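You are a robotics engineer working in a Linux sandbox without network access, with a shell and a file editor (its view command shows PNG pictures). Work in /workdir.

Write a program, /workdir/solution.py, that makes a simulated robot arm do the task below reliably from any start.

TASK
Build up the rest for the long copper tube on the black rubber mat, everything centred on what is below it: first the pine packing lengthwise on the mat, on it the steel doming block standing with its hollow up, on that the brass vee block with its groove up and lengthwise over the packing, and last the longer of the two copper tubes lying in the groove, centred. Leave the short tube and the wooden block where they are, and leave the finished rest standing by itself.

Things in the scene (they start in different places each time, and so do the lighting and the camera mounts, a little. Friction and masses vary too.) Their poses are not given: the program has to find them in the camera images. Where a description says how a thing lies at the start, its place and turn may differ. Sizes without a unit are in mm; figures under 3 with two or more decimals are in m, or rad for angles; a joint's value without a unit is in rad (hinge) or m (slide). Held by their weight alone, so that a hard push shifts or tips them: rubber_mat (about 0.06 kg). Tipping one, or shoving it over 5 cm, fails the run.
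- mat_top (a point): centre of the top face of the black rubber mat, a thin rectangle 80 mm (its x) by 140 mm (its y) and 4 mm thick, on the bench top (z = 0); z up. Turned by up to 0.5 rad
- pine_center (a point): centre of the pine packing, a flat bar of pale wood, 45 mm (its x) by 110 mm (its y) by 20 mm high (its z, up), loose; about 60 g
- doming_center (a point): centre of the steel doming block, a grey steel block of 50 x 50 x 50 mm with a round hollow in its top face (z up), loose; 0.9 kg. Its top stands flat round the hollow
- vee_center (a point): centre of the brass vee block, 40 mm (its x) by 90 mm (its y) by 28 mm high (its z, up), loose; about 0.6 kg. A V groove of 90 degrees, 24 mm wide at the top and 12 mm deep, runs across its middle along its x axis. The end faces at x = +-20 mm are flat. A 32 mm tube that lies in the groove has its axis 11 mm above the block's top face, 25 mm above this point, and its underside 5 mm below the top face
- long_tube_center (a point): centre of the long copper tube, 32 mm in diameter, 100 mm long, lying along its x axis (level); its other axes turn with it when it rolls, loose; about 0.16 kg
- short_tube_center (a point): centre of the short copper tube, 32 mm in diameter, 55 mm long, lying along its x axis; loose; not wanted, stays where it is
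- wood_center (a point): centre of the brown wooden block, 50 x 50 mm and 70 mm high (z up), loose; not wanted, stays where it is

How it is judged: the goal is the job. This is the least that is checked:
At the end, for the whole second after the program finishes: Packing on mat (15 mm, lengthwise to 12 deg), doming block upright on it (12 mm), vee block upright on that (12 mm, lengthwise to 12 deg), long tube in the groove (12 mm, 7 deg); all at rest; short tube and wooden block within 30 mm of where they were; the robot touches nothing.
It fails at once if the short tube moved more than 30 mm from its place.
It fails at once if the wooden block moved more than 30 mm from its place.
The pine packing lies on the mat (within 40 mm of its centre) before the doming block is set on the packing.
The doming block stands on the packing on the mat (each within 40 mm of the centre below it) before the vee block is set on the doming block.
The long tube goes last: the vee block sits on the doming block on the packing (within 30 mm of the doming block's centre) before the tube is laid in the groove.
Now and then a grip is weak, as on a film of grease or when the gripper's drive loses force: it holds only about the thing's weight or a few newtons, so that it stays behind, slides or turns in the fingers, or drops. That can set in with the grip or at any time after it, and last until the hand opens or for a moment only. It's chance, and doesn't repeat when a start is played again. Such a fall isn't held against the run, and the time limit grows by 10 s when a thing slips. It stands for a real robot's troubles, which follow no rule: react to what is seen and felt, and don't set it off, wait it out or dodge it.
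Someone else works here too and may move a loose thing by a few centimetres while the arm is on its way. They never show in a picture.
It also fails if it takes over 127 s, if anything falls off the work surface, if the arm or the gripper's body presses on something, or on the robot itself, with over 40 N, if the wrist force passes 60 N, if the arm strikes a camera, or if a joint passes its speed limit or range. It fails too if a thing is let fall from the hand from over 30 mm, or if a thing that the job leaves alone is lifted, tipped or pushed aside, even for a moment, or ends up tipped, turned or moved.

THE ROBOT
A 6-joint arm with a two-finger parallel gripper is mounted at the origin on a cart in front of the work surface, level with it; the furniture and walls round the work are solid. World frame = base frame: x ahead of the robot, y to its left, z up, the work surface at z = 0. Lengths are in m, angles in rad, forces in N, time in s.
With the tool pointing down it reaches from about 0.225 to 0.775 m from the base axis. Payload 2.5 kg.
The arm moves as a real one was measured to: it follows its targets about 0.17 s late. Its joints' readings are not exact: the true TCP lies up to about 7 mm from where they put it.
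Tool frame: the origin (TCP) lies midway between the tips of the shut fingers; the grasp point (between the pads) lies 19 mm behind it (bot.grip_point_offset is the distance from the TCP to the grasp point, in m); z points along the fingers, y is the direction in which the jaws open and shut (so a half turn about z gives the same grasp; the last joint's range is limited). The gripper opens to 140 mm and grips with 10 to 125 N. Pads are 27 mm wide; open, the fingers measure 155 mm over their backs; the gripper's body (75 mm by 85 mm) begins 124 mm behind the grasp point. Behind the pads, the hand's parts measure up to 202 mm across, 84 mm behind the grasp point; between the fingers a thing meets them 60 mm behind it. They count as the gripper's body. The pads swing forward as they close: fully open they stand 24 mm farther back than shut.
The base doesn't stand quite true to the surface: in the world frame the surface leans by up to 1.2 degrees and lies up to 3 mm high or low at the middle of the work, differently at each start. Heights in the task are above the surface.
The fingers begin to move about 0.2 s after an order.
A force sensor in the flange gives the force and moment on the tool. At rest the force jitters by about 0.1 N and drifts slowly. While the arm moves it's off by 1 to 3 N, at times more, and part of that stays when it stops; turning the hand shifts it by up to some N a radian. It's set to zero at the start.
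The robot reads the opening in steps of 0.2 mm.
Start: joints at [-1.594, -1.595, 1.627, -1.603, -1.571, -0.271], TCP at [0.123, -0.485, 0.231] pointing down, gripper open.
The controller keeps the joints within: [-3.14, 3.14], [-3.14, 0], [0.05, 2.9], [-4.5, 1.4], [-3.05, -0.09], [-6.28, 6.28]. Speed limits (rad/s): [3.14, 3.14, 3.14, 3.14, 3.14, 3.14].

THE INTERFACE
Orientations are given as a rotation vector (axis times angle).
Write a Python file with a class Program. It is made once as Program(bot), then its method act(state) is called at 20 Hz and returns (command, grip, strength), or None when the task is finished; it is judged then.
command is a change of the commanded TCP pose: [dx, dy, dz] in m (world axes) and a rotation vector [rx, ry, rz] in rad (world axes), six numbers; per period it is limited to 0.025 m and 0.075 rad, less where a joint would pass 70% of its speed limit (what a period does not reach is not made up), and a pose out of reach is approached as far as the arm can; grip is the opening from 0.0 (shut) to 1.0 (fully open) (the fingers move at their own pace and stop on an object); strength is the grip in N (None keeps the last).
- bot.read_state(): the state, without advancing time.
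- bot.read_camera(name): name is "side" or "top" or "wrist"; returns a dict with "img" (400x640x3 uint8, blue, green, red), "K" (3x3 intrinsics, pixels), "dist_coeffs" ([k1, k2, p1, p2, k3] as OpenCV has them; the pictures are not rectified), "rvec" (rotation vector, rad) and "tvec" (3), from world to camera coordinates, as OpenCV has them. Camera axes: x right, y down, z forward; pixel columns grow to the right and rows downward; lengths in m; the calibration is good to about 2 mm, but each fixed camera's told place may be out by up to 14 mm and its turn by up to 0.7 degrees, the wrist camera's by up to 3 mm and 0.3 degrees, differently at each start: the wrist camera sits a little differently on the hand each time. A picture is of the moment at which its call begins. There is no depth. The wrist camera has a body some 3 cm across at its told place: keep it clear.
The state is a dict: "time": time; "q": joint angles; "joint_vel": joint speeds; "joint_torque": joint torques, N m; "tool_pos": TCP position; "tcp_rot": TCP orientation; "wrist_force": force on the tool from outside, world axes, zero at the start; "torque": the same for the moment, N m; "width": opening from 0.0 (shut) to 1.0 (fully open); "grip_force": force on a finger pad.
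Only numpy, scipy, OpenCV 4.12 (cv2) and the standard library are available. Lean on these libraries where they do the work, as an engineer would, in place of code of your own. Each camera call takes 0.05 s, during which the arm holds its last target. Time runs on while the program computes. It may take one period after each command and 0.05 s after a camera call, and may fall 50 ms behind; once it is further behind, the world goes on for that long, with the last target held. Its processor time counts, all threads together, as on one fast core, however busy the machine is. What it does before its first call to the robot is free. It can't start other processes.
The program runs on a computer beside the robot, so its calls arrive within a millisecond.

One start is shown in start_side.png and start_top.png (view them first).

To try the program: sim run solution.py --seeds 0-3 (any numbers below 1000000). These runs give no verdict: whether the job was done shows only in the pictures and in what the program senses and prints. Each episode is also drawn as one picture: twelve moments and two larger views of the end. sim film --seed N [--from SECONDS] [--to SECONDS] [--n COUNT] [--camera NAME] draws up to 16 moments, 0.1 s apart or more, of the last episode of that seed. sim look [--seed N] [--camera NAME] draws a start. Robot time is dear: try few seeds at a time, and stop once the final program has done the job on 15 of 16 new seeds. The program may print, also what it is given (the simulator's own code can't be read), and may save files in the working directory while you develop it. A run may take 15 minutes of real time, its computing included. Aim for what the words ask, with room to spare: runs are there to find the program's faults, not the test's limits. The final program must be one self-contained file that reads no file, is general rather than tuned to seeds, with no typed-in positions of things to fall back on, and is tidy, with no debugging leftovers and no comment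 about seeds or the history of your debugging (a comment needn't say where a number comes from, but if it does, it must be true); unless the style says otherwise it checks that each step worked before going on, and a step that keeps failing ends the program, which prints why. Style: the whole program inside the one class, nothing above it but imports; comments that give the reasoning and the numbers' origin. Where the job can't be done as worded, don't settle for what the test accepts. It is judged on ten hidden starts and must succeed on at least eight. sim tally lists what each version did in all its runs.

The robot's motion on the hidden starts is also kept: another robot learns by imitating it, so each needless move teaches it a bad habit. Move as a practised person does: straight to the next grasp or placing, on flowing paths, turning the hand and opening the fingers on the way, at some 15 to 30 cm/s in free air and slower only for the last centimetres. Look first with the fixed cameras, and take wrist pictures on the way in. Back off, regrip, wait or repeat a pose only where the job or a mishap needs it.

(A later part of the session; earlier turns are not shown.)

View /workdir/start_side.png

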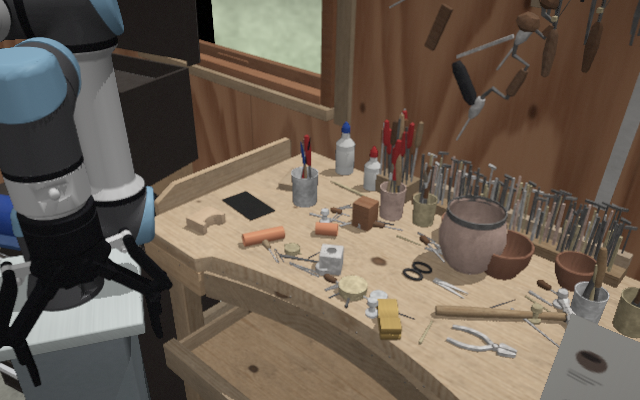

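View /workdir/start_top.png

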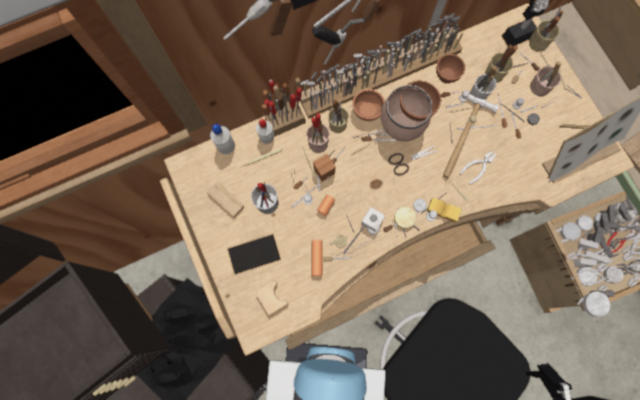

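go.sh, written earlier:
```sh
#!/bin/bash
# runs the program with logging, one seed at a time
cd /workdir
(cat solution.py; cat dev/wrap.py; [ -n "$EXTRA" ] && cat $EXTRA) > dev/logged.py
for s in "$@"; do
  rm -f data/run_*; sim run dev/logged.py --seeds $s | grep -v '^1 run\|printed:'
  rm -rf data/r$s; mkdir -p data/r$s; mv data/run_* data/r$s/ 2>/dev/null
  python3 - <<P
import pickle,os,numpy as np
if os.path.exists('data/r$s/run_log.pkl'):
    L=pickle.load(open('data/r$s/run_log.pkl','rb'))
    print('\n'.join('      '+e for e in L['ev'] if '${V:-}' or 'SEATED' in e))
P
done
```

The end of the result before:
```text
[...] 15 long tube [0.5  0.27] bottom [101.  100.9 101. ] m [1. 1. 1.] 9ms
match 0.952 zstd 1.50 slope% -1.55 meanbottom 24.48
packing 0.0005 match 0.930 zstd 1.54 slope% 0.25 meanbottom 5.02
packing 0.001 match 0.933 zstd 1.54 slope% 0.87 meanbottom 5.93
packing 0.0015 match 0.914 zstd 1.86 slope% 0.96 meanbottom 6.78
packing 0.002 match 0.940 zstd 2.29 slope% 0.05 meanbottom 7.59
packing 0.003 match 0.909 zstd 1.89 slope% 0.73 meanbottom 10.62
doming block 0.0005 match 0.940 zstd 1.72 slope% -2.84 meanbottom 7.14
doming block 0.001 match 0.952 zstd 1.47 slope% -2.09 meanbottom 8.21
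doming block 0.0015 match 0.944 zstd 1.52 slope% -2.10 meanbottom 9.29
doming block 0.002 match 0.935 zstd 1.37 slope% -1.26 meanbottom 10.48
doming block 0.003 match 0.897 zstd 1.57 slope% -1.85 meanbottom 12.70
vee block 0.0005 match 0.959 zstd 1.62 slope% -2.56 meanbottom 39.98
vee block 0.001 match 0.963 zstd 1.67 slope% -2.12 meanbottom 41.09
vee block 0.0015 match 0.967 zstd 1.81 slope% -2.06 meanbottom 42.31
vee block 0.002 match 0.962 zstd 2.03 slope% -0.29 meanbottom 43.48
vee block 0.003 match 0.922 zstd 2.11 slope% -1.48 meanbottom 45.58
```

```bash
cd /workdir; sed -i 's/"packing": 0.001, "doming block": 0.002, "vee block": 0.001,/"packing": 0.0005, "doming block": 0.002, "vee block": 0.0005,/' solution.py; cat > dev/worst.py <<'E'
exec(open('dev/evalfit.py').read().split("if __name__=='__main__':\n    print")[0])
W=[]
for s,G in C.items():
    for key,V in G.items():
        n=key[0]
        if len(V)<3: continue
        g=np.median([q for v,q in V.values()],0); g[3]=list(V.values())[0][1][3]
        for it in range(2):
            Rr=[(v,p.fit(v,n,g,p.SPREAD)) for v,q in V.values()]; Rr=[(v,r) for v,r in Rr if r and r.in_sight>.8]
            if Rr: g=np.median([r.pose for v,r in Rr],0)
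        Rr.sort(key=lambda x:x[1].matched-abs(x[1].pose[2]-g[2])*30)
        W+=[(r.matched-abs(r.pose[2]-g[2])*30,s,n,v,r,g) for v,r in Rr[:2] if not (s==7 and n=='vee block')]
W.sort(key=lambda w:w[0]); ims=[]
for _,s,n,v,r,g in W[:12]:
    px=p.project(v,p.to_world(r.pose,p.corners(n))); c=(px.max(0)+px.min(0))/2; sc=min(5,470/(np.ptp(px,axis=0).max()+20))
    M=np.array([[sc,0,240-c[0]*sc],[0,sc,240-c[1]*sc]]); im=cv2.warpAffine(v.img,M,(480,480),flags=cv2.INTER_CUBIC)
    a,e=p.edge_pieces(v,n,r.pose)[:2]
    for m in p.project(v,p.to_world(r.pose,(a+e)/2)): cv2.circle(im,tuple(np.int32(np.round(M@[*m,1])).tolist()),2,(0,255,0),-1)
    cv2.putText(im,f'{s} {v.time:.2f} dz{(r.pose[2]-g[2])*1e3:.1f} m{r.matched:.2f}',(5,20),0,.7,(255,0,0),2); ims.append(im)
cv2.imwrite('pics/c.png',np.vstack([np.hstack(ims[i:i+4]) for i in range(0,len(ims),4)]))
E
python3 dev/worst.py && echo ok
```

View /workdir/pics/c.png

```text
ok
```

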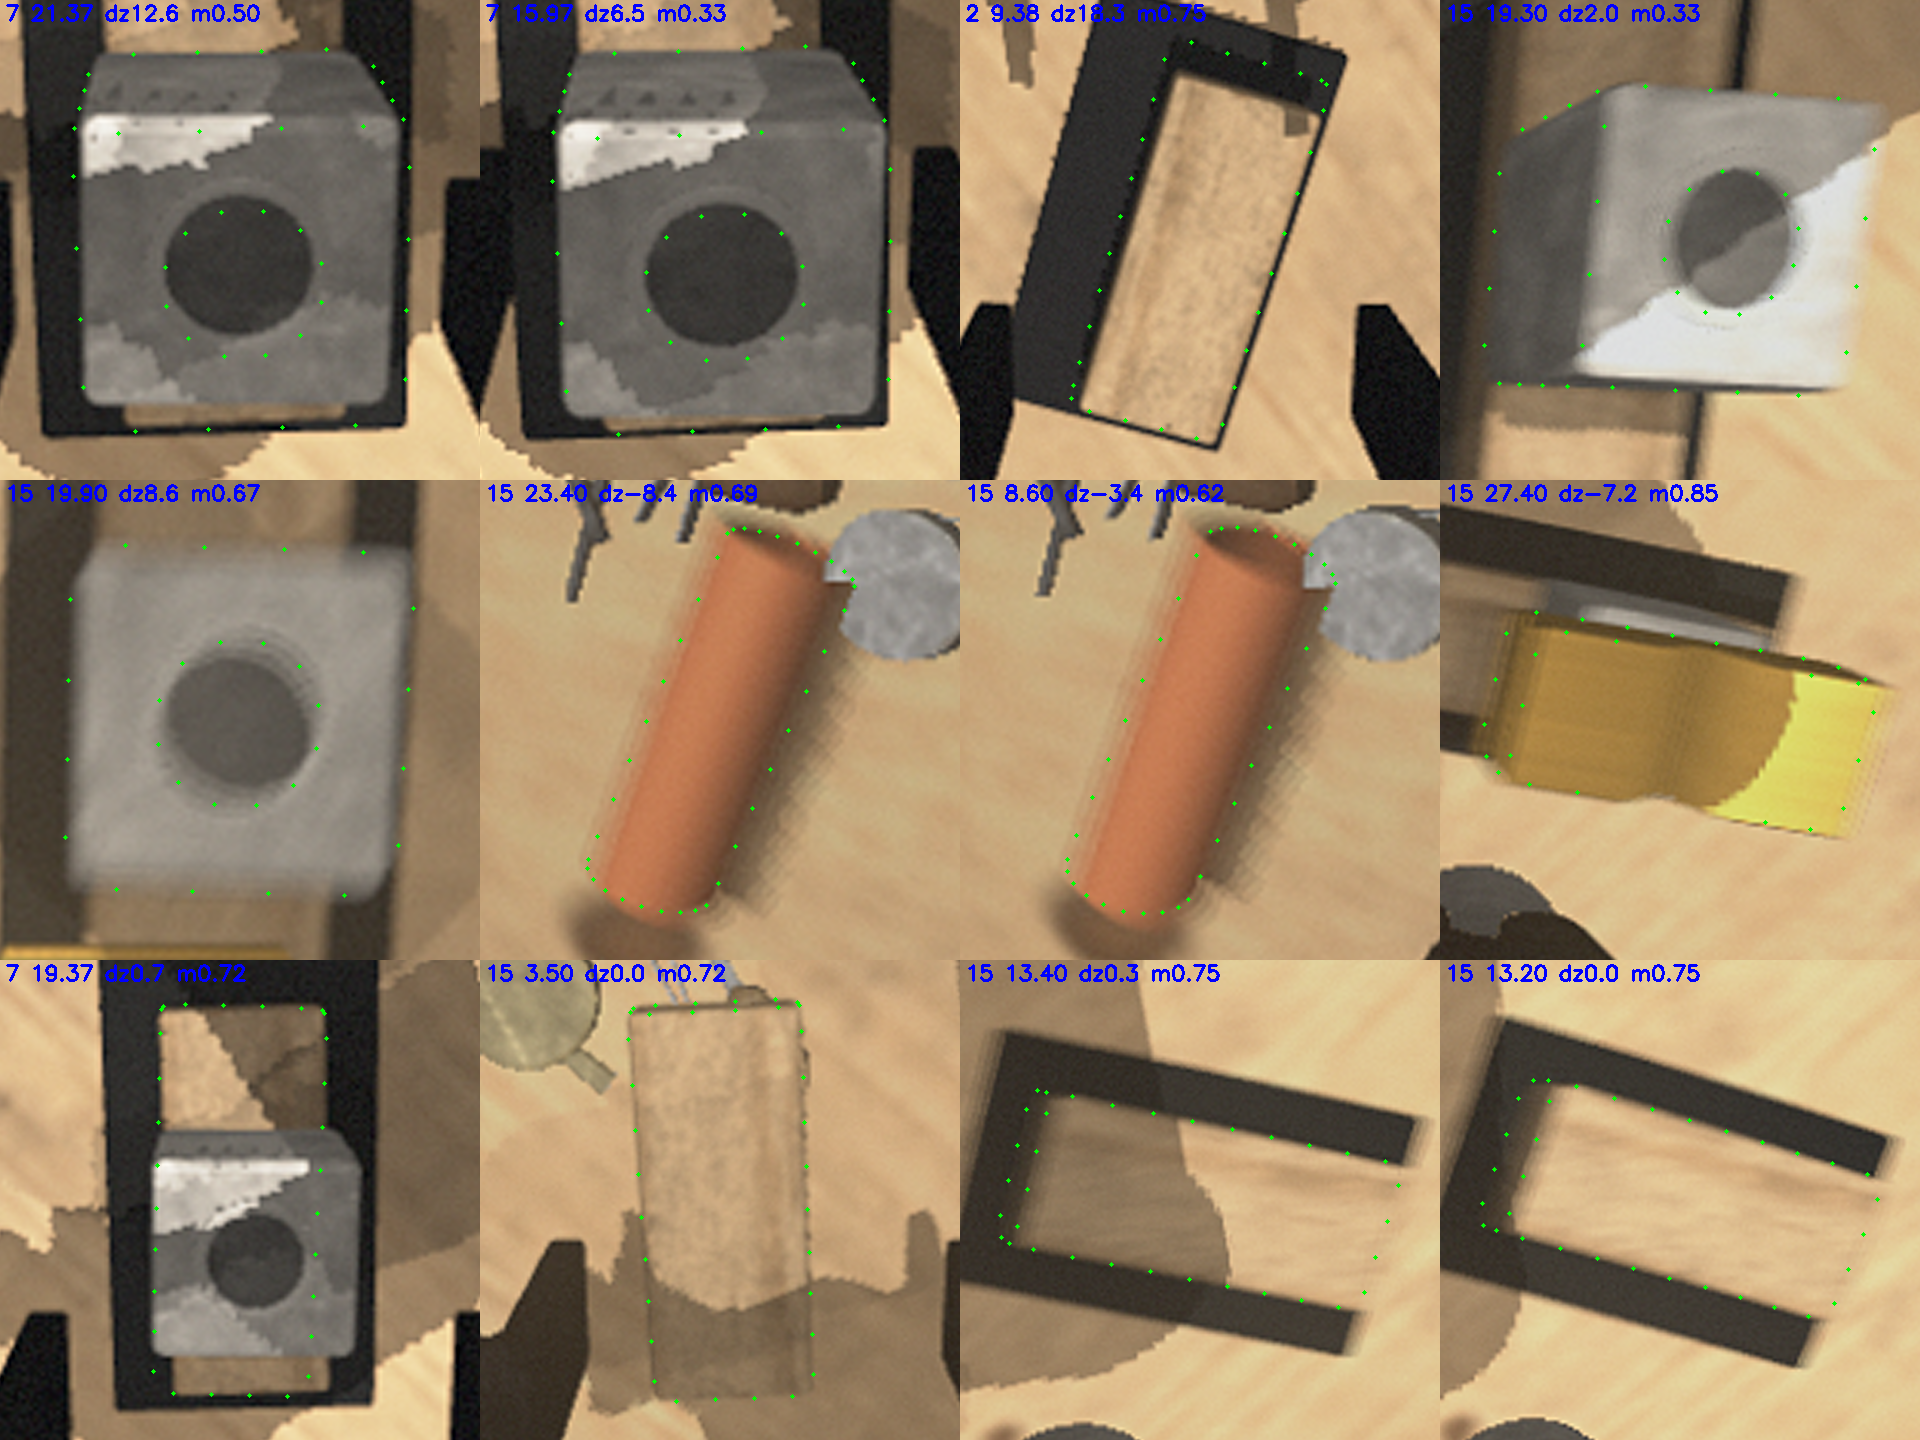

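```bash
cd /workdir; python3 - <<'E'
import sys; sys.path.insert(0,'dev')
from ed import rep
rep('''            material = {"mat": (0.7, 0, 0), "doming block": (0, 0, 6), "vee block": (0, 0, -3)}.get(name, (0, -6, 0))
            strength += 2 * (kind[:, None] == 0) * np.tanh(np.maximum(change @ material, 0))
''','''            material = {"mat": (0.7, 0, 0), "doming block": (0, 0, 2), "vee block": (0, 0, -3)}.get(name, (0, -6, 0))
            strength += 2 * (kind[:, None] == 0) * np.tanh(np.maximum(change @ material, 0))
            strength += 1.5 * (kind[:, None] == 2) * np.tanh(np.maximum(change[..., 0], 0) / 0.3)
''')
rep('''            free=np.ones(raw["img"].shape[:2], np.uint8))
''','''            free=np.ones(raw["img"].shape[:2], np.uint8),
            # Pictures taken on the move may be smeared: this is the error of an edge, in pixels.
            blur=np.hypot(1, np.linalg.norm(state["joint_vel"]) / 0.4))
''')
rep("return np.r_[gap.sum(1), 0.5 * (p - guess) / spread]","return np.r_[gap.sum(1), 1.2 * view.blur * (p - guess) / spread]")
rep("information=result.jac.T @ result.jac, in_sight=visible.mean(),\n                               matched","information=result.jac.T @ result.jac / view.blur ** 2,\n                               in_sight=visible.mean(),\n                               matched")
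rep("thing.sightings >= 2 and fresh and not thing.doubted","thing.sightings >= 2 and fresh and not thing.doubts")
rep("lambda: below.sightings > 0 and not below.doubted","lambda: below.sightings > 0 and below.doubts < 3")
rep("if not thing.sightings or thing.doubted:","if not thing.sightings or thing.doubts > 1:")
rep("thing.sightings, thing.seen, thing.doubted, thing.lost = 0, 0.0, False, False","thing.sightings, thing.seen, thing.doubts, thing.lost = 0, 0.0, 0, False")
rep("thing.doubted |= best.in_sight > 0.6 and best.matched < 0.55","thing.doubts += best.in_sight > 0.6 and best.matched < 0.5")
rep('thing.seen, thing.doubted = self.state["time"], False','thing.seen, thing.doubts = self.state["time"], 0')
rep('''            offset = self.to_world([0, 0, 0, -view.hand[3]], best.pose[:3] - view.hand[:3])
            self.in_hand += weight * (np.r_[offset, best.pose[3] - view.hand[3], best.pose[4]] - self.in_hand)
''','''            # The pads keep it centred and square, whatever else it does.
            x, _, z = self.to_world([0, 0, 0, -view.hand[3]], best.pose[:3] - view.hand[:3])
            self.in_hand += weight * ([x, 0, z, self.grip.turn, best.pose[4]] - self.in_hand)
''')
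rep('''        guess = self.held_pose(view.hand)
''','''        view.blur, blur = 1.0, view.blur  # it moves with the camera
        guess = self.held_pose(view.hand)
''')
rep('''        self.unmatched = 0 if best else self.unmatched + 1
''','''        view.blur = blur
        self.unmatched = 0 if best else self.unmatched + 1
''')
rep('''        support = self.STACK[self.STACK.index(name) - 1]
        pose = self.things[support].pose + [0, 0, *self.SEAT[name]]
        if support == "doming block":
            pose[3] = self.things["packing"].pose[3]
        return pose
''','''        layers = self.STACK[:self.STACK.index(name)]
        pose = self.things[layers[-1]].pose + [0, 0, 0, np.pi / 2 * (name == "long tube")]
        if name == "vee block":
            pose[3] = self.things["packing"].pose[3]
        # Each layer in place is one more measurement of the bench's height.
        base = np.median([self.things[layer].pose[2] - self.LEVEL[layer] for layer in layers])
        pose[2] = base + self.LEVEL[name]
        return pose
''')
rep('''    # Height of a thing's centre over the centre of its support, and its turn against it.
    SEAT = {"packing": (0.012, 0.0), "doming block": (0.035, 0.0),
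            "vee block": (0.039, 0.0), "long tube": (0.025, np.pi / 2)}
''','''    # Height of each centre over the bench in the finished rest, from the same sizes.
    LEVEL = {"mat": 0.002, "packing": 0.014, "doming block": 0.049, "vee block": 0.088, "long tube": 0.113}
''')
E
dev/go.sh 2 7 15 9 11
```

```text
seed 2: ran (26.37 s, 0.57 s of it while the program computed)
  peaks (forces smoothed over 0.04 s; joint_speed as a share of its limit): {'wrist_N': 17.69, 'joint_speed': 0.44}; upsets: ['pine_packing was moved 19 mm at 3.2 s']
    The rest is built.
seed 2 drawn, picture: /workdir/pics/film_37_2.png
      8.53   SEATED packing [0.4, -0.1, -0.7, 0.6] touch -1.1
      13.47   SEATED doming block [-0.6, -0.4, -0.3, 2.9] touch -0.4
      19.68   SEATED vee block [-0.5, -0.6, 1.3, -3.1] touch 0.6
      25.07   SEATED long tube [-0.3, -0.9, 0.5, -8.6] touch 1.6
seed 7: ran (33.37 s, 0.52 s of it while the program computed)
  peaks (forces smoothed over 0.04 s; joint_speed as a share of its limit): {'wrist_N': 11.67, 'joint_speed': 0.32}
    The rest is built.
seed 7 drawn, picture: /workdir/pics/film_38_7.png
      9.62   SEATED packing [-0.2, -0.8, -0.3, -4.6] touch -3.5
      16.72   SEATED doming block [-0.8, -0.8, -1.0, 13.8] touch -1.7
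      23.27   SEATED vee block [-0.1, -0.1, 0.2, 2.6] touch -0.1
      32.07   SEATED long tube [0.2, -0.3, -2.0, 9.9] touch -1.2
seed 15: ran (30.81 s, 0.51 s of it while the program computed)
  peaks (forces smoothed over 0.04 s; joint_speed as a share of its limit): {'wrist_N': 14.39, 'joint_speed': 0.38}
    The rest is built.
seed 15 drawn, picture: /workdir/pics/film_39_15.png
      7.76   SEATED packing [0.0, -0.2, 1.0, -2.8] touch -1.2
      16.21   SEATED doming block [-0.6, -0.5, -1.0, -10.5] touch -1.5
      22.31   SEATED vee block [-0.2, -0.2, -0.0, 0.7] touch -1.8
      29.51   SEATED long tube [-0.0, -0.3, -0.9, -8.3] touch -1.3
seed 9: ran (35.58 s, 0.47 s of it while the program computed)
  peaks (forces smoothed over 0.04 s; joint_speed as a share of its limit): {'wrist_N': 10.07, 'joint_speed': 0.29}; upsets: ['pine_packing was moved 22 mm at 2.8 s']
    14.3 s: the bench was not felt under the packing.
    14.9 s: its support was not found, so the packing was put down again.
    24.6 s: its support was not found, so the packing was put down again.
    34.1 s: its support was not found, so the packing was put down again.
    34.3 s: the fingers met something on the way down to the packing.
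    Stopped: the packing is not in place after 4 attempts.
seed 9 drawn, picture: /workdir/pics/film_40_9.png

seed 11: ran (34.37 s, 0.57 s of it while the program computed)
  peaks (forces smoothed over 0.04 s; joint_speed as a share of its limit): {'wrist_N': 10.77, 'joint_speed': 0.34}
    27.1 s: the long tube has turned in the fingers, so the long tube was put down again.
    The rest is built.
seed 11 drawn, picture: /workdir/pics/film_41_11.png
      8.97   SEATED packing [-0.0, -0.3, -0.4, 0.6] touch -1.5
      14.77   SEATED doming block [-0.8, -0.2, -0.0, 6.0] touch -1.2
      20.17   SEATED vee block [-0.6, -0.4, -0.0, 4.2] touch -1.0
      33.07   SEATED long tube [-0.1, -0.1, 0.5, 1.0] touch -0.5
```

```bash
cd /workdir; python3 - <<'E'
import sys; sys.path.insert(0,'dev')
from lg import load
for s in (9,11,7): print(s); print('\n'.join(e[:170] for e in load(s,False)[0]['ev']))
E
python3 dev/show.py 9 4 10 f | grep mat; python3 dev/show.py 11 22.5 25.5 f| grep tube;  python3 dev/show.py 9 4.5 8 p; cp pics/c.png pics/d.png; python3 dev/show.py 11 22.8 25 p; python3 -c "
import cv2,numpy as np
cv2.imwrite('pics/e.png',np.vstack([cv2.imread('pics/d.png')[:1080],cv2.imread('pics/c.png')[:720]]))"
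```

View /workdir/pics/e.png

```text
9
0.00 fly None [122.6, -484.7, 231.2, -1323.0] [621.1, -75.9, 4.6, -1832.6] bow [-0.0, 0.0] h 0.115 len 0.64 cost 1.70 namespace(turn=0.0, span=0.045, play=0.03, cost=0.0)
3.83   end touch False hand-goal [0.3, -0.1, 12.7] goal [600.5, -90.3, 5.7, -1857.9] inhand 
4.17 fly packing [600.5, -90.3, 5.9, -1857.9] [385.8, 218.3, 8.6, -1309.0] bow [-20.5, -14.3] h 0.090 len 0.38 cost 0.68 namespace(turn=0.0, span=0.045, play=0.03, cost=0
8.18 fly packing [386.0, 217.7, 28.5, -1309.0] [600.5, -90.3, 5.7, -1857.9] bow [-20.5, -14.3] h 0.090 len 0.38 cost 0.68 namespace(turn=0.0, span=0.045, play=0.03, cost=
14.28   end touch False hand-goal [-0.0, -0.0, -26.6] goal [599.4, -93.9, 39.6, -1857.9] inhand [-3.7, 0.0, -6.5, 0.0, 454.1]
14.88 fly None [599.4, -93.9, 54.7, -1857.9] [600.4, -93.8, 6.5, -1866.1] bow [-0.0, 0.0] h 0.115 len 0.00 cost 1.03 namespace(turn=0.0, span=0.045, play=0.03, cost=0.0)
15.88   end touch False hand-goal [-0.0, 0.0, 11.8] goal [600.7, -94.3, 6.1, -1861.5] inhand 
16.23 fly packing [600.7, -94.3, 6.2, -1861.5] [385.8, 218.3, 8.6, -1309.0] bow [-20.6, -14.2] h 0.090 len 0.38 cost 0.68 namespace(turn=0.0, span=0.045, play=0.03, cost=
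20.27 fly packing [386.0, 217.6, 28.6, -1309.0] [600.5, -90.3, 5.7, -1857.9] bow [-20.5, -14.3] h 0.090 len 0.38 cost 0.68 namespace(turn=0.0, span=0.045, play=0.03, cost
24.07   end touch True hand-goal [0.3, -0.1, -3.4] goal [600.3, -90.9, 6.7, -1857.9] inhand [-0.6, 0.0, 4.4, 0.0, 0.7]
24.62 fly None [600.3, -90.9, 32.9, -1857.9] [600.3, -90.3, 5.7, -1856.8] bow [-0.0, -0.0] h 0.115 len 0.00 cost 1.02 namespace(turn=0.0, span=0.045, play=0.03, cost=0.0)
25.68   end touch False hand-goal [-0.1, 0.0, 11.0] goal [601.1, -91.2, 6.2, -1861.5] inhand 
26.02 fly packing [601.1, -91.2, 6.2, -1861.5] [385.8, 218.3, 8.6, -1309.0] bow [-20.5, -14.3] h 0.090 len 0.38 cost 0.68 namespace(turn=0.0, span=0.045, play=0.03, cost=
30.07 fly packing [386.0, 217.6, 28.7, -1309.0] [600.5, -90.3, 5.7, -1857.9] bow [-20.5, -14.3] h 0.090 len 0.38 cost 0.68 namespace(turn=0.0, span=0.045, play=0.03, cost
33.48   end touch True hand-goal [-0.0, -0.0, -0.6] goal [600.3, -91.0, 7.1, -1857.9] inhand [-0.6, 0.0, 4.0, 0.0, 2.7]
34.08 fly None [600.3, -91.0, 50.0, -1857.9] [600.7, -90.8, 6.7, -1865.1] bow [-0.0, 0.0] h 0.115 len 0.00 cost 1.02 namespace(turn=0.0, span=0.045, play=0.03, cost=0.0)
34.27   end touch True hand-goal [-0.0, -0.3, 53.0] goal [600.8, -90.9, 6.7, -1864.2] inhand 
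11
0.00 fly None [122.7, -484.7, 231.2, -1323.0] [620.0, -79.5, 4.6, -1570.8] bow [-0.0, 0.0] h 0.115 len 0.64 cost 1.83 namespace(turn=0.0, span=0.045, play=0.03, cost=0.0)
3.97   end touch False hand-goal [0.0, 0.1, 12.3] goal [650.9, -76.4, 1.3, -1557.6] inhand 
4.32 fly packing [650.9, -76.4, 1.4, -1557.6] [427.3, 237.6, 8.6, -2094.4] bow [-89.6, -63.8] h 0.090 len 0.46 cost 0.81 namespace(turn=0.0, span=0.045, play=0.03, cost=0
8.37   end touch True hand-goal [-0.0, -0.0, -1.5] goal [431.2, 243.0, 3.9, -2036.8] inhand [0.4, 0.0, 7.0, 0.0, -0.9]
8.97   SEATED packing [-0.0, -0.3, -0.4, 0.6] touch -1.5
8.97 fly None [431.2, 243.0, 45.8, -2036.8] [443.2, 43.4, 13.2, -2879.8] bow [0.0, 0.0] h 0.115 len 0.24 cost 1.16 namespace(turn=0.0, span=0.05, play=0.03, cost=0.0)
11.02   end touch False hand-goal [-0.1, -0.0, 9.8] goal [447.8, 41.1, 7.1, -2780.1] inhand 
11.37 fly doming block [447.8, 41.1, 7.1, -2780.1] [431.0, 242.3, 33.8, -2036.2] bow [-0.0, -0.0] h 0.098 len 0.21 cost 0.52 namespace(turn=0.0, span=0.05, play=0.03, cos
14.12   end touch True hand-goal [-0.6, -0.1, -1.2] goal [430.8, 242.2, 32.0, -2037.5] inhand [-0.0, 0.0, 13.5, 0.0, 8.0]
14.77   SEATED doming block [-0.8, -0.2, -0.0, 6.0] touch -1.2
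14.77 fly None [430.8, 242.2, 85.3, -2037.5] [611.5, 372.4, 6.0, -1439.9] bow [-0.0, 0.0] h 0.115 len 0.22 cost 1.14 namespace(turn=0.0, span=0.04, play=0.03, cost=0.0)
16.52   end touch False hand-goal [-0.1, -0.0, 9.1] goal [611.0, 379.9, 2.1, -1510.6] inhand 
16.87 fly vee block [611.0, 379.9, 2.1, -1510.6] [430.0, 242.0, 76.4, -2037.5] bow [0.0, -0.0] h 0.106 len 0.23 cost 0.56 namespace(turn=0.0, span=0.04, play=0.03, cost=0
19.62   end touch True hand-goal [-0.3, -0.1, -1.0] goal [429.2, 241.6, 75.8, -2037.5] inhand [0.2, 0.0, 9.0, 0.0, 1.4]
20.17   SEATED vee block [-0.6, -0.4, -0.0, 4.2] touch -1.0
20.17 fly None [429.2, 241.6, 104.4, -2037.5] [682.5, -219.2, 9.2, -3147.3] bow [0.0, 0.0] h 0.119 len 0.53 cost 1.95 namespace(turn=0.0, span=0.032, play=0.03, cost=0.0)
22.97   end touch False hand-goal [0.0, -0.1, 11.8] goal [682.0, -223.0, 8.9, -3159.8] inhand 
23.32 fly long tube [682.0, -223.0, 9.1, -3159.8] [428.5, 241.0, 103.2, -3604.1] bow [-43.9, -24.0] h 0.133 len 0.54 cost 1.04 namespace(turn=0.0, span=0.032, play=0.03, 
23.42 fly long tube [682.0, -223.0, 16.2, -3159.8] [682.0, -223.0, 8.9, -3159.8] bow [-0.0, 0.0] h 0.094 len 0.00 cost 0.28 namespace(turn=0.0, span=0.032, play=0.03, cos
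26.22   end touch True hand-goal [0.0, -0.0, -8.5] goal [684.0, -223.1, 17.9, -3159.8] inhand [2.0, 0.0, 5.7, 0.0, 203.5]
27.07 fly None [684.0, -223.1, 94.4, -3159.8] [683.3, -223.2, 11.4, -3159.1] bow [0.0, -0.0] h 0.119 len 0.00 cost 1.40 namespace(turn=0.0, span=0.032, play=0.03, cost=0.
27.92   end touch False hand-goal [-0.0, 0.0, 11.8] goal [683.4, -223.2, 10.4, -3158.2] inhand 
28.27 fly long tube [683.4, -223.2, 10.5, -3158.2] [428.5, 241.0, 103.2, -3604.1] bow [-43.8, -24.1] h 0.133 len 0.54 cost 1.04 namespace(turn=0.0, span=0.032, play=0.03,
32.22   end touch True hand-goal [0.1, -0.1, -0.5] goal [429.9, 239.9, 101.2, -3611.6] inhand [1.4, 0.0, 8.3, 0.0, 3.8]
33.07   SEATED long tube [-0.1, -0.1, 0.5, 1.0] touch -0.5
7
0.00 fly None [122.6, -484.7, 231.2, -1323.0] [589.0, 368.1, 4.6, -916.3] bow [-21.9, 12.0] h 0.115 len 0.97 cost 1.91 namespace(turn=0.0, span=0.045, play=0.03, cost=0.0
5.37   end touch False hand-goal [-0.1, -0.0, 9.1] goal [588.0, 369.9, 12.4, -923.7] inhand 
5.72 fly packing [588.0, 369.9, 12.4, -923.7] [430.7, 263.0, 13.3, -1830.6] bow [0.0, -0.0] h 0.090 len 0.25 cost 0.55 namespace(turn=0.0, span=0.045, play=0.03, cost=0.0
8.97   end touch True hand-goal [-0.1, -0.0, -3.5] goal [432.5, 262.3, 16.5, -1832.7] inhand [-0.4, 0.0, 4.5, 0.0, 21.7]
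9.62   SEATED packing [-0.2, -0.8, -0.3, -4.6] touch -3.5
9.62 fly None [432.5, 262.3, 66.3, -1832.7] [546.8, -149.9, 12.1, -1452.3] bow [0.0, 0.0] h 0.115 len 0.43 cost 1.54 namespace(turn=0.0, span=0.05, play=0.03, cost=0.0)
11.97   end touch False hand-goal [0.0, 0.1, 12.6] goal [546.4, -149.9, 12.8, -1446.9] inhand 
12.32 fly doming block [546.4, -149.9, 13.0, -1446.9] [432.4, 261.9, 44.0, -1837.3] bow [-0.0, -0.0] h 0.098 len 0.43 cost 0.75 namespace(turn=0.0, span=0.05, play=0.03, 
15.87   end touch True hand-goal [-0.5, -0.1, -1.7] goal [432.3, 261.5, 45.0, -1836.4] inhand [-0.4, 0.0, 10.8, 0.0, 1.7]
16.72   SEATED doming block [-0.8, -0.8, -1.0, 13.8] touch -1.7
16.72 fly None [432.3, 261.5, 133.6, -1836.4] [443.6, 87.5, 6.6, -3183.7] bow [0.0, 0.0] h 0.115 len 0.38 cost 1.52 namespace(turn=0.0, span=0.04, play=0.03, cost=0.0)
18.97   end touch False hand-goal [0.3, 0.3, 11.5] goal [446.7, 84.8, 7.9, -3187.7] inhand 
19.32 fly vee block [446.7, 84.8, 7.9, -3187.7] [431.6, 261.0, 86.6, -1836.4] bow [-0.0, -0.0] h 0.117 len 0.38 cost 0.77 namespace(turn=0.0, span=0.04, play=0.03, cost=0
22.47   end touch True hand-goal [-0.3, -0.1, -0.1] goal [432.9, 261.3, 86.2, -1836.4] inhand [0.5, 0.0, 8.4, 0.0, 19.0]
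23.27   SEATED vee block [-0.1, -0.1, 0.2, 2.6] touch -0.1
23.27 fly None [432.9, 261.3, 165.5, -1836.4] [603.2, -336.2, 9.4, -1832.6] bow [0.0, 0.0] h 0.129 len 0.62 cost 2.12 namespace(turn=0.0, span=0.032, play=0.03, cost=0.0)
26.47   end touch False hand-goal [-0.0, 0.1, 9.4] goal [603.3, -335.5, 8.4, -1778.0] inhand 
26.82 fly long tube [603.3, -335.5, 8.4, -1778.0] [432.6, 260.7, 113.1, -263.0] bow [-0.0, -0.0] h 0.143 len 0.62 cost 1.09 namespace(turn=0.0, span=0.032, play=0.03, cos
31.22   end touch True hand-goal [0.1, -0.1, -1.2] goal [431.9, 259.3, 113.1, -257.0] inhand [-0.2, 0.0, 6.7, 0.0, -13.9]
32.07   SEATED long tube [0.2, -0.3, -2.0, 9.9] touch -1.2
4.28 packing [ 0.601 -0.09   0.006 -1.858] [  600.1   -89.6    11.1 -1857.1     3.5] sight 0.59 match 0.83
4.47 packing [ 0.6   -0.09   0.017 -1.858] [  599.8   -89.6    21.8 -1856.7     2.3] sight 0.59 match 0.83
4.67 packing [ 0.599 -0.089  0.048 -1.855] [  598.3   -88.2    52.8 -1850.8    -2.1] sight 0.59 match 0.83
4.88 packing [ 0.585 -0.076  0.078 -1.827] [  584.9   -75.1    82.9 -1830.3    -2.3] sight 0.59 match 0.93
5.08 packing [ 0.556 -0.047  0.089 -1.768] [  556.2   -46.3    93.8 -1769.6    -5.9] sight 0.59 match 0.83
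5.28 packing [ 0.52  -0.008  0.09  -1.692] [  520.3    -8.     94.9 -1695.5    -6.6] sight 0.59 match 0.83
5.47 packing [ 0.486  0.033  0.09  -1.614] [  485.6    33.6    94.3 -1609.1     2. ] sight 0.59 match 1.00
5.67 packing [ 0.456  0.077  0.09  -1.536] [  455.7    78.     93.3 -1537.9     8.7] sight 0.59 match 0.86
5.67 mat [ 0.456  0.077  0.09  -1.536] None
5.88 packing [ 0.43   0.124  0.09  -1.458] [  429.3   124.6    93.3 -1455.7     9.6] sight 0.59 match 1.00
5.88 mat [ 0.43   0.124  0.09  -1.458] [ 393.1  231.3    1.6 1850.9] sight 0.21 match 1.00
6.08 packing [ 0.407  0.171  0.088 -1.383] [  407.2   171.5    91.3 -1385.6     7.8] sight 0.59 match 0.93
6.08 mat [ 0.407  0.171  0.088 -1.383] [ 393.5  231.9    1.7 1859.1] sight 0.16 match 1.00
6.28 packing [ 0.393  0.204  0.069 -1.331] [  392.8   204.3    73.2 -1328.8     0.1] sight 0.59 match 0.93
6.47 packing [ 0.387  0.216  0.041 -1.311] [  386.8   216.6    44.9 -1311.8    -0.2] sight 0.59 match 0.86
6.67 packing [ 0.386  0.217  0.029 -1.309] [  386.    218.2    33.6 -1311.      5.5] sight 0.59 match 1.00
6.88 packing [ 0.386  0.218  0.028 -1.309] [  385.9   218.3    31.6 -1309.     -1.2] sight 0.59 match 1.00
7.08 packing [ 0.386  0.218  0.028 -1.309] [  385.9   218.4    31.4 -1309.6     0.3] sight 0.59 match 1.00
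7.28 packing [ 0.386  0.218  0.028 -1.309] [  385.9   218.3    31.6 -1308.7    -1.9] sight 0.59 match 1.00
7.47 packing [ 0.386  0.218  0.028 -1.309] [  385.9   218.3    31.6 -1308.9    -2.3] sight 0.59 match 1.00
7.67 packing [ 0.386  0.218  0.028 -1.309] [  385.9   218.3    31.8 -1309.4    -3.6] sight 0.59 match 1.00
7.88 packing [ 0.386  0.218  0.028 -1.309] [  385.9   218.3    31.8 -1309.6    -4.8] sight 0.59 match 1.00
8.07 packing [ 0.386  0.218  0.028 -1.309] [  385.9   218.3    31.8 -1309.3    -5.2] sight 0.59 match 1.00
8.22 packing [ 0.386  0.218  0.028 -1.309] [  385.9   218.3    31.8 -1308.7    -6.2] sight 0.59 match 1.00
8.43 packing [ 0.386  0.218  0.031 -1.309] [  385.8   218.3    35.9 -1310.5     2.6] sight 0.59 match 1.00
8.62 packing [ 0.387  0.216  0.053 -1.312] [  386.8   216.2    57.  -1312.9     0.5] sight 0.59 match 0.93
8.82 packing [ 0.395  0.198  0.08  -1.339] [  394.8   198.6    84.  -1337.3    -0.8] sight 0.59 match 0.93
9.03 packing [ 0.412  0.16   0.089 -1.399] [  411.6   160.7    92.6 -1396.5     5. ] sight 0.59 match 0.93
9.22 packing [ 0.435  0.113  0.09  -1.475] [  435.2   113.6    94.1 -1474.4     0.4] sight 0.59 match 0.67
9.22 packing [ 0.435  0.113  0.09  -1.475] [  434.4   114.2    87.1 -1473.8   -22.2] sight 0.62 match 0.67
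9.22 packing [ 0.435  0.113  0.09  -1.475] [  431.8   117.8    81.1 -1484.2   225. ] sight 0.50 match 0.83
9.22 packing [ 0.435  0.113  0.09  -1.475] [  435.5   113.7    89.9 -1477.   -129.6] sight 0.56 match 0.67
9.22 packing [ 0.435  0.113  0.09  -1.475] [  432.5   112.8    87.1 -1490.    425.3] sight 0.50 match 1.00
9.22 packing [ 0.435  0.113  0.09  -1.475] [  434.9   114.4    82.2 -1462.1  -403.2] sight 0.59 match 0.56
9.43 packing [ 0.462  0.067  0.09  -1.553] [  459.2    71.     87.2 -1565.2   430.8] sight 0.50 match 0.71
9.62 packing [ 0.493  0.023  0.09  -1.631] [  493.9    26.9    88.1 -1628.4   447.2] sight 0.46 match 0.67
9.62 packing [ 0.493  0.023  0.09  -1.631] [  494.     28.     79.8 -1622.7   441.2] sight 0.46 match 0.67
9.62 packing [ 0.493  0.023  0.09  -1.631] [  493.8    25.     85.1 -1620.6   628.2] sight 0.40 match 0.67
9.62 packing [ 0.493  0.023  0.09  -1.631] [  493.9    27.9    82.2 -1630.6   198.7] sight 0.50 match 0.67
9.62 packing [ 0.493  0.023  0.09  -1.631] [  493.7    24.7    86.1 -1618.1   637.8] sight 0.41 match 0.50
9.62 packing [ 0.493  0.023  0.09  -1.631] [  492.4    24.2    89.3 -1627.9   -19.5] sight 0.62 match 0.73
9.82 packing [ 0.527 -0.018  0.09  -1.71 ] [  525.2   -13.6    83.7 -1725.8   408.5] sight 0.50 match 0.83
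22.67 long tube [ 0.684 -0.224  0.062  3.113] [ 682.  -222.4   13.7  -15.2] sight 1.00 match 0.70
22.67 long tube [ 0.684 -0.224  0.062  3.113] [ 682.5 -222.3   12.8  -15.6] sight 1.00 match 0.80
23.42 long tube [ 0.682 -0.223  0.01   3.123] [ 680.4 -222.8   18.4 3132.1    1.6] sight 0.50 match 0.64
23.42 long tube [ 0.682 -0.223  0.01   3.123] [ 683.  -222.9   11.4 3117.3  156.9] sight 0.50 match 0.75
23.42 long tube [ 0.682 -0.223  0.01   3.123] [ 681.  -222.    14.7 3143.3  147. ] sight 0.50 match 0.71
23.42 long tube [ 0.682 -0.223  0.01   3.123] [ 680.6 -222.8    9.2 3128.4 -255.8] sight 0.53 match 0.47
23.42 long tube [ 0.682 -0.223  0.01   3.123] [ 685.9 -224.6    7.4 3127.7  470. ] sight 0.50 match 0.93
23.42 long tube [ 0.682 -0.223  0.01   3.123] [ 683.5 -223.4    7.  3123.5 -401.5] sight 0.53 match 0.27
23.57 long tube [ 0.682 -0.223  0.015  3.123] [ 685.6 -224.    11.7 3129.2  357. ] sight 0.53 match 0.87
23.77 long tube [ 0.682 -0.223  0.042  3.123] [ 680.  -223.1   46.6 3105.1  248. ] sight 0.53 match 1.00
23.97 long tube [ 0.68  -0.223  0.059  3.123] [ 678.5 -223.2   63.9 3115.7  256.4] sight 0.53 match 0.60
23.97 long tube [ 0.68  -0.223  0.059  3.123] [ 679.2 -223.7   62.8 3139.   362.7] sight 0.50 match 0.50
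23.97 long tube [ 0.68  -0.223  0.059  3.123] [ 679.2 -223.    62.8 3150.2  392.4] sight 0.53 match 0.75
23.97 long tube [ 0.68  -0.223  0.059  3.123] [ 678.  -223.    64.9 3117.4  197.6] sight 0.56 match 1.00
23.97 long tube [ 0.68  -0.223  0.059  3.123] [ 679.4 -224.    53.  3134.8  633.4] sight 0.56 match 0.57
23.97 long tube [ 0.68  -0.223  0.059  3.123] [ 679.  -222.9   62.7 3125.6  -58.7] sight 0.50 match 0.71
24.17 long tube [ 0.682 -0.223  0.048  3.123] [ 679.9 -222.9   53.4 3121.3  205.8] sight 0.56 match 0.83
24.37 long tube [ 0.684 -0.223  0.033  3.123] [ 681.7 -222.9   38.9 3121.5  207.4] sight 0.56 match 0.83
Traceback (most recent call last):
  File "/workdir/dev/show.py", line 20, in <module>
    a,e,_,o=p.edge_pieces(v,n,r.pose)[:4]
    ^^^^^^^
ValueError: not enough values to unpack (expected 4, got 3)
Traceback (most recent call last):
  File "/workdir/dev/show.py", line 20, in <module>
    a,e,_,o=p.edge_pieces(v,n,r.pose)[:4]
    ^^^^^^^
ValueError: not enough values to unpack (expected 4, got 3)
```

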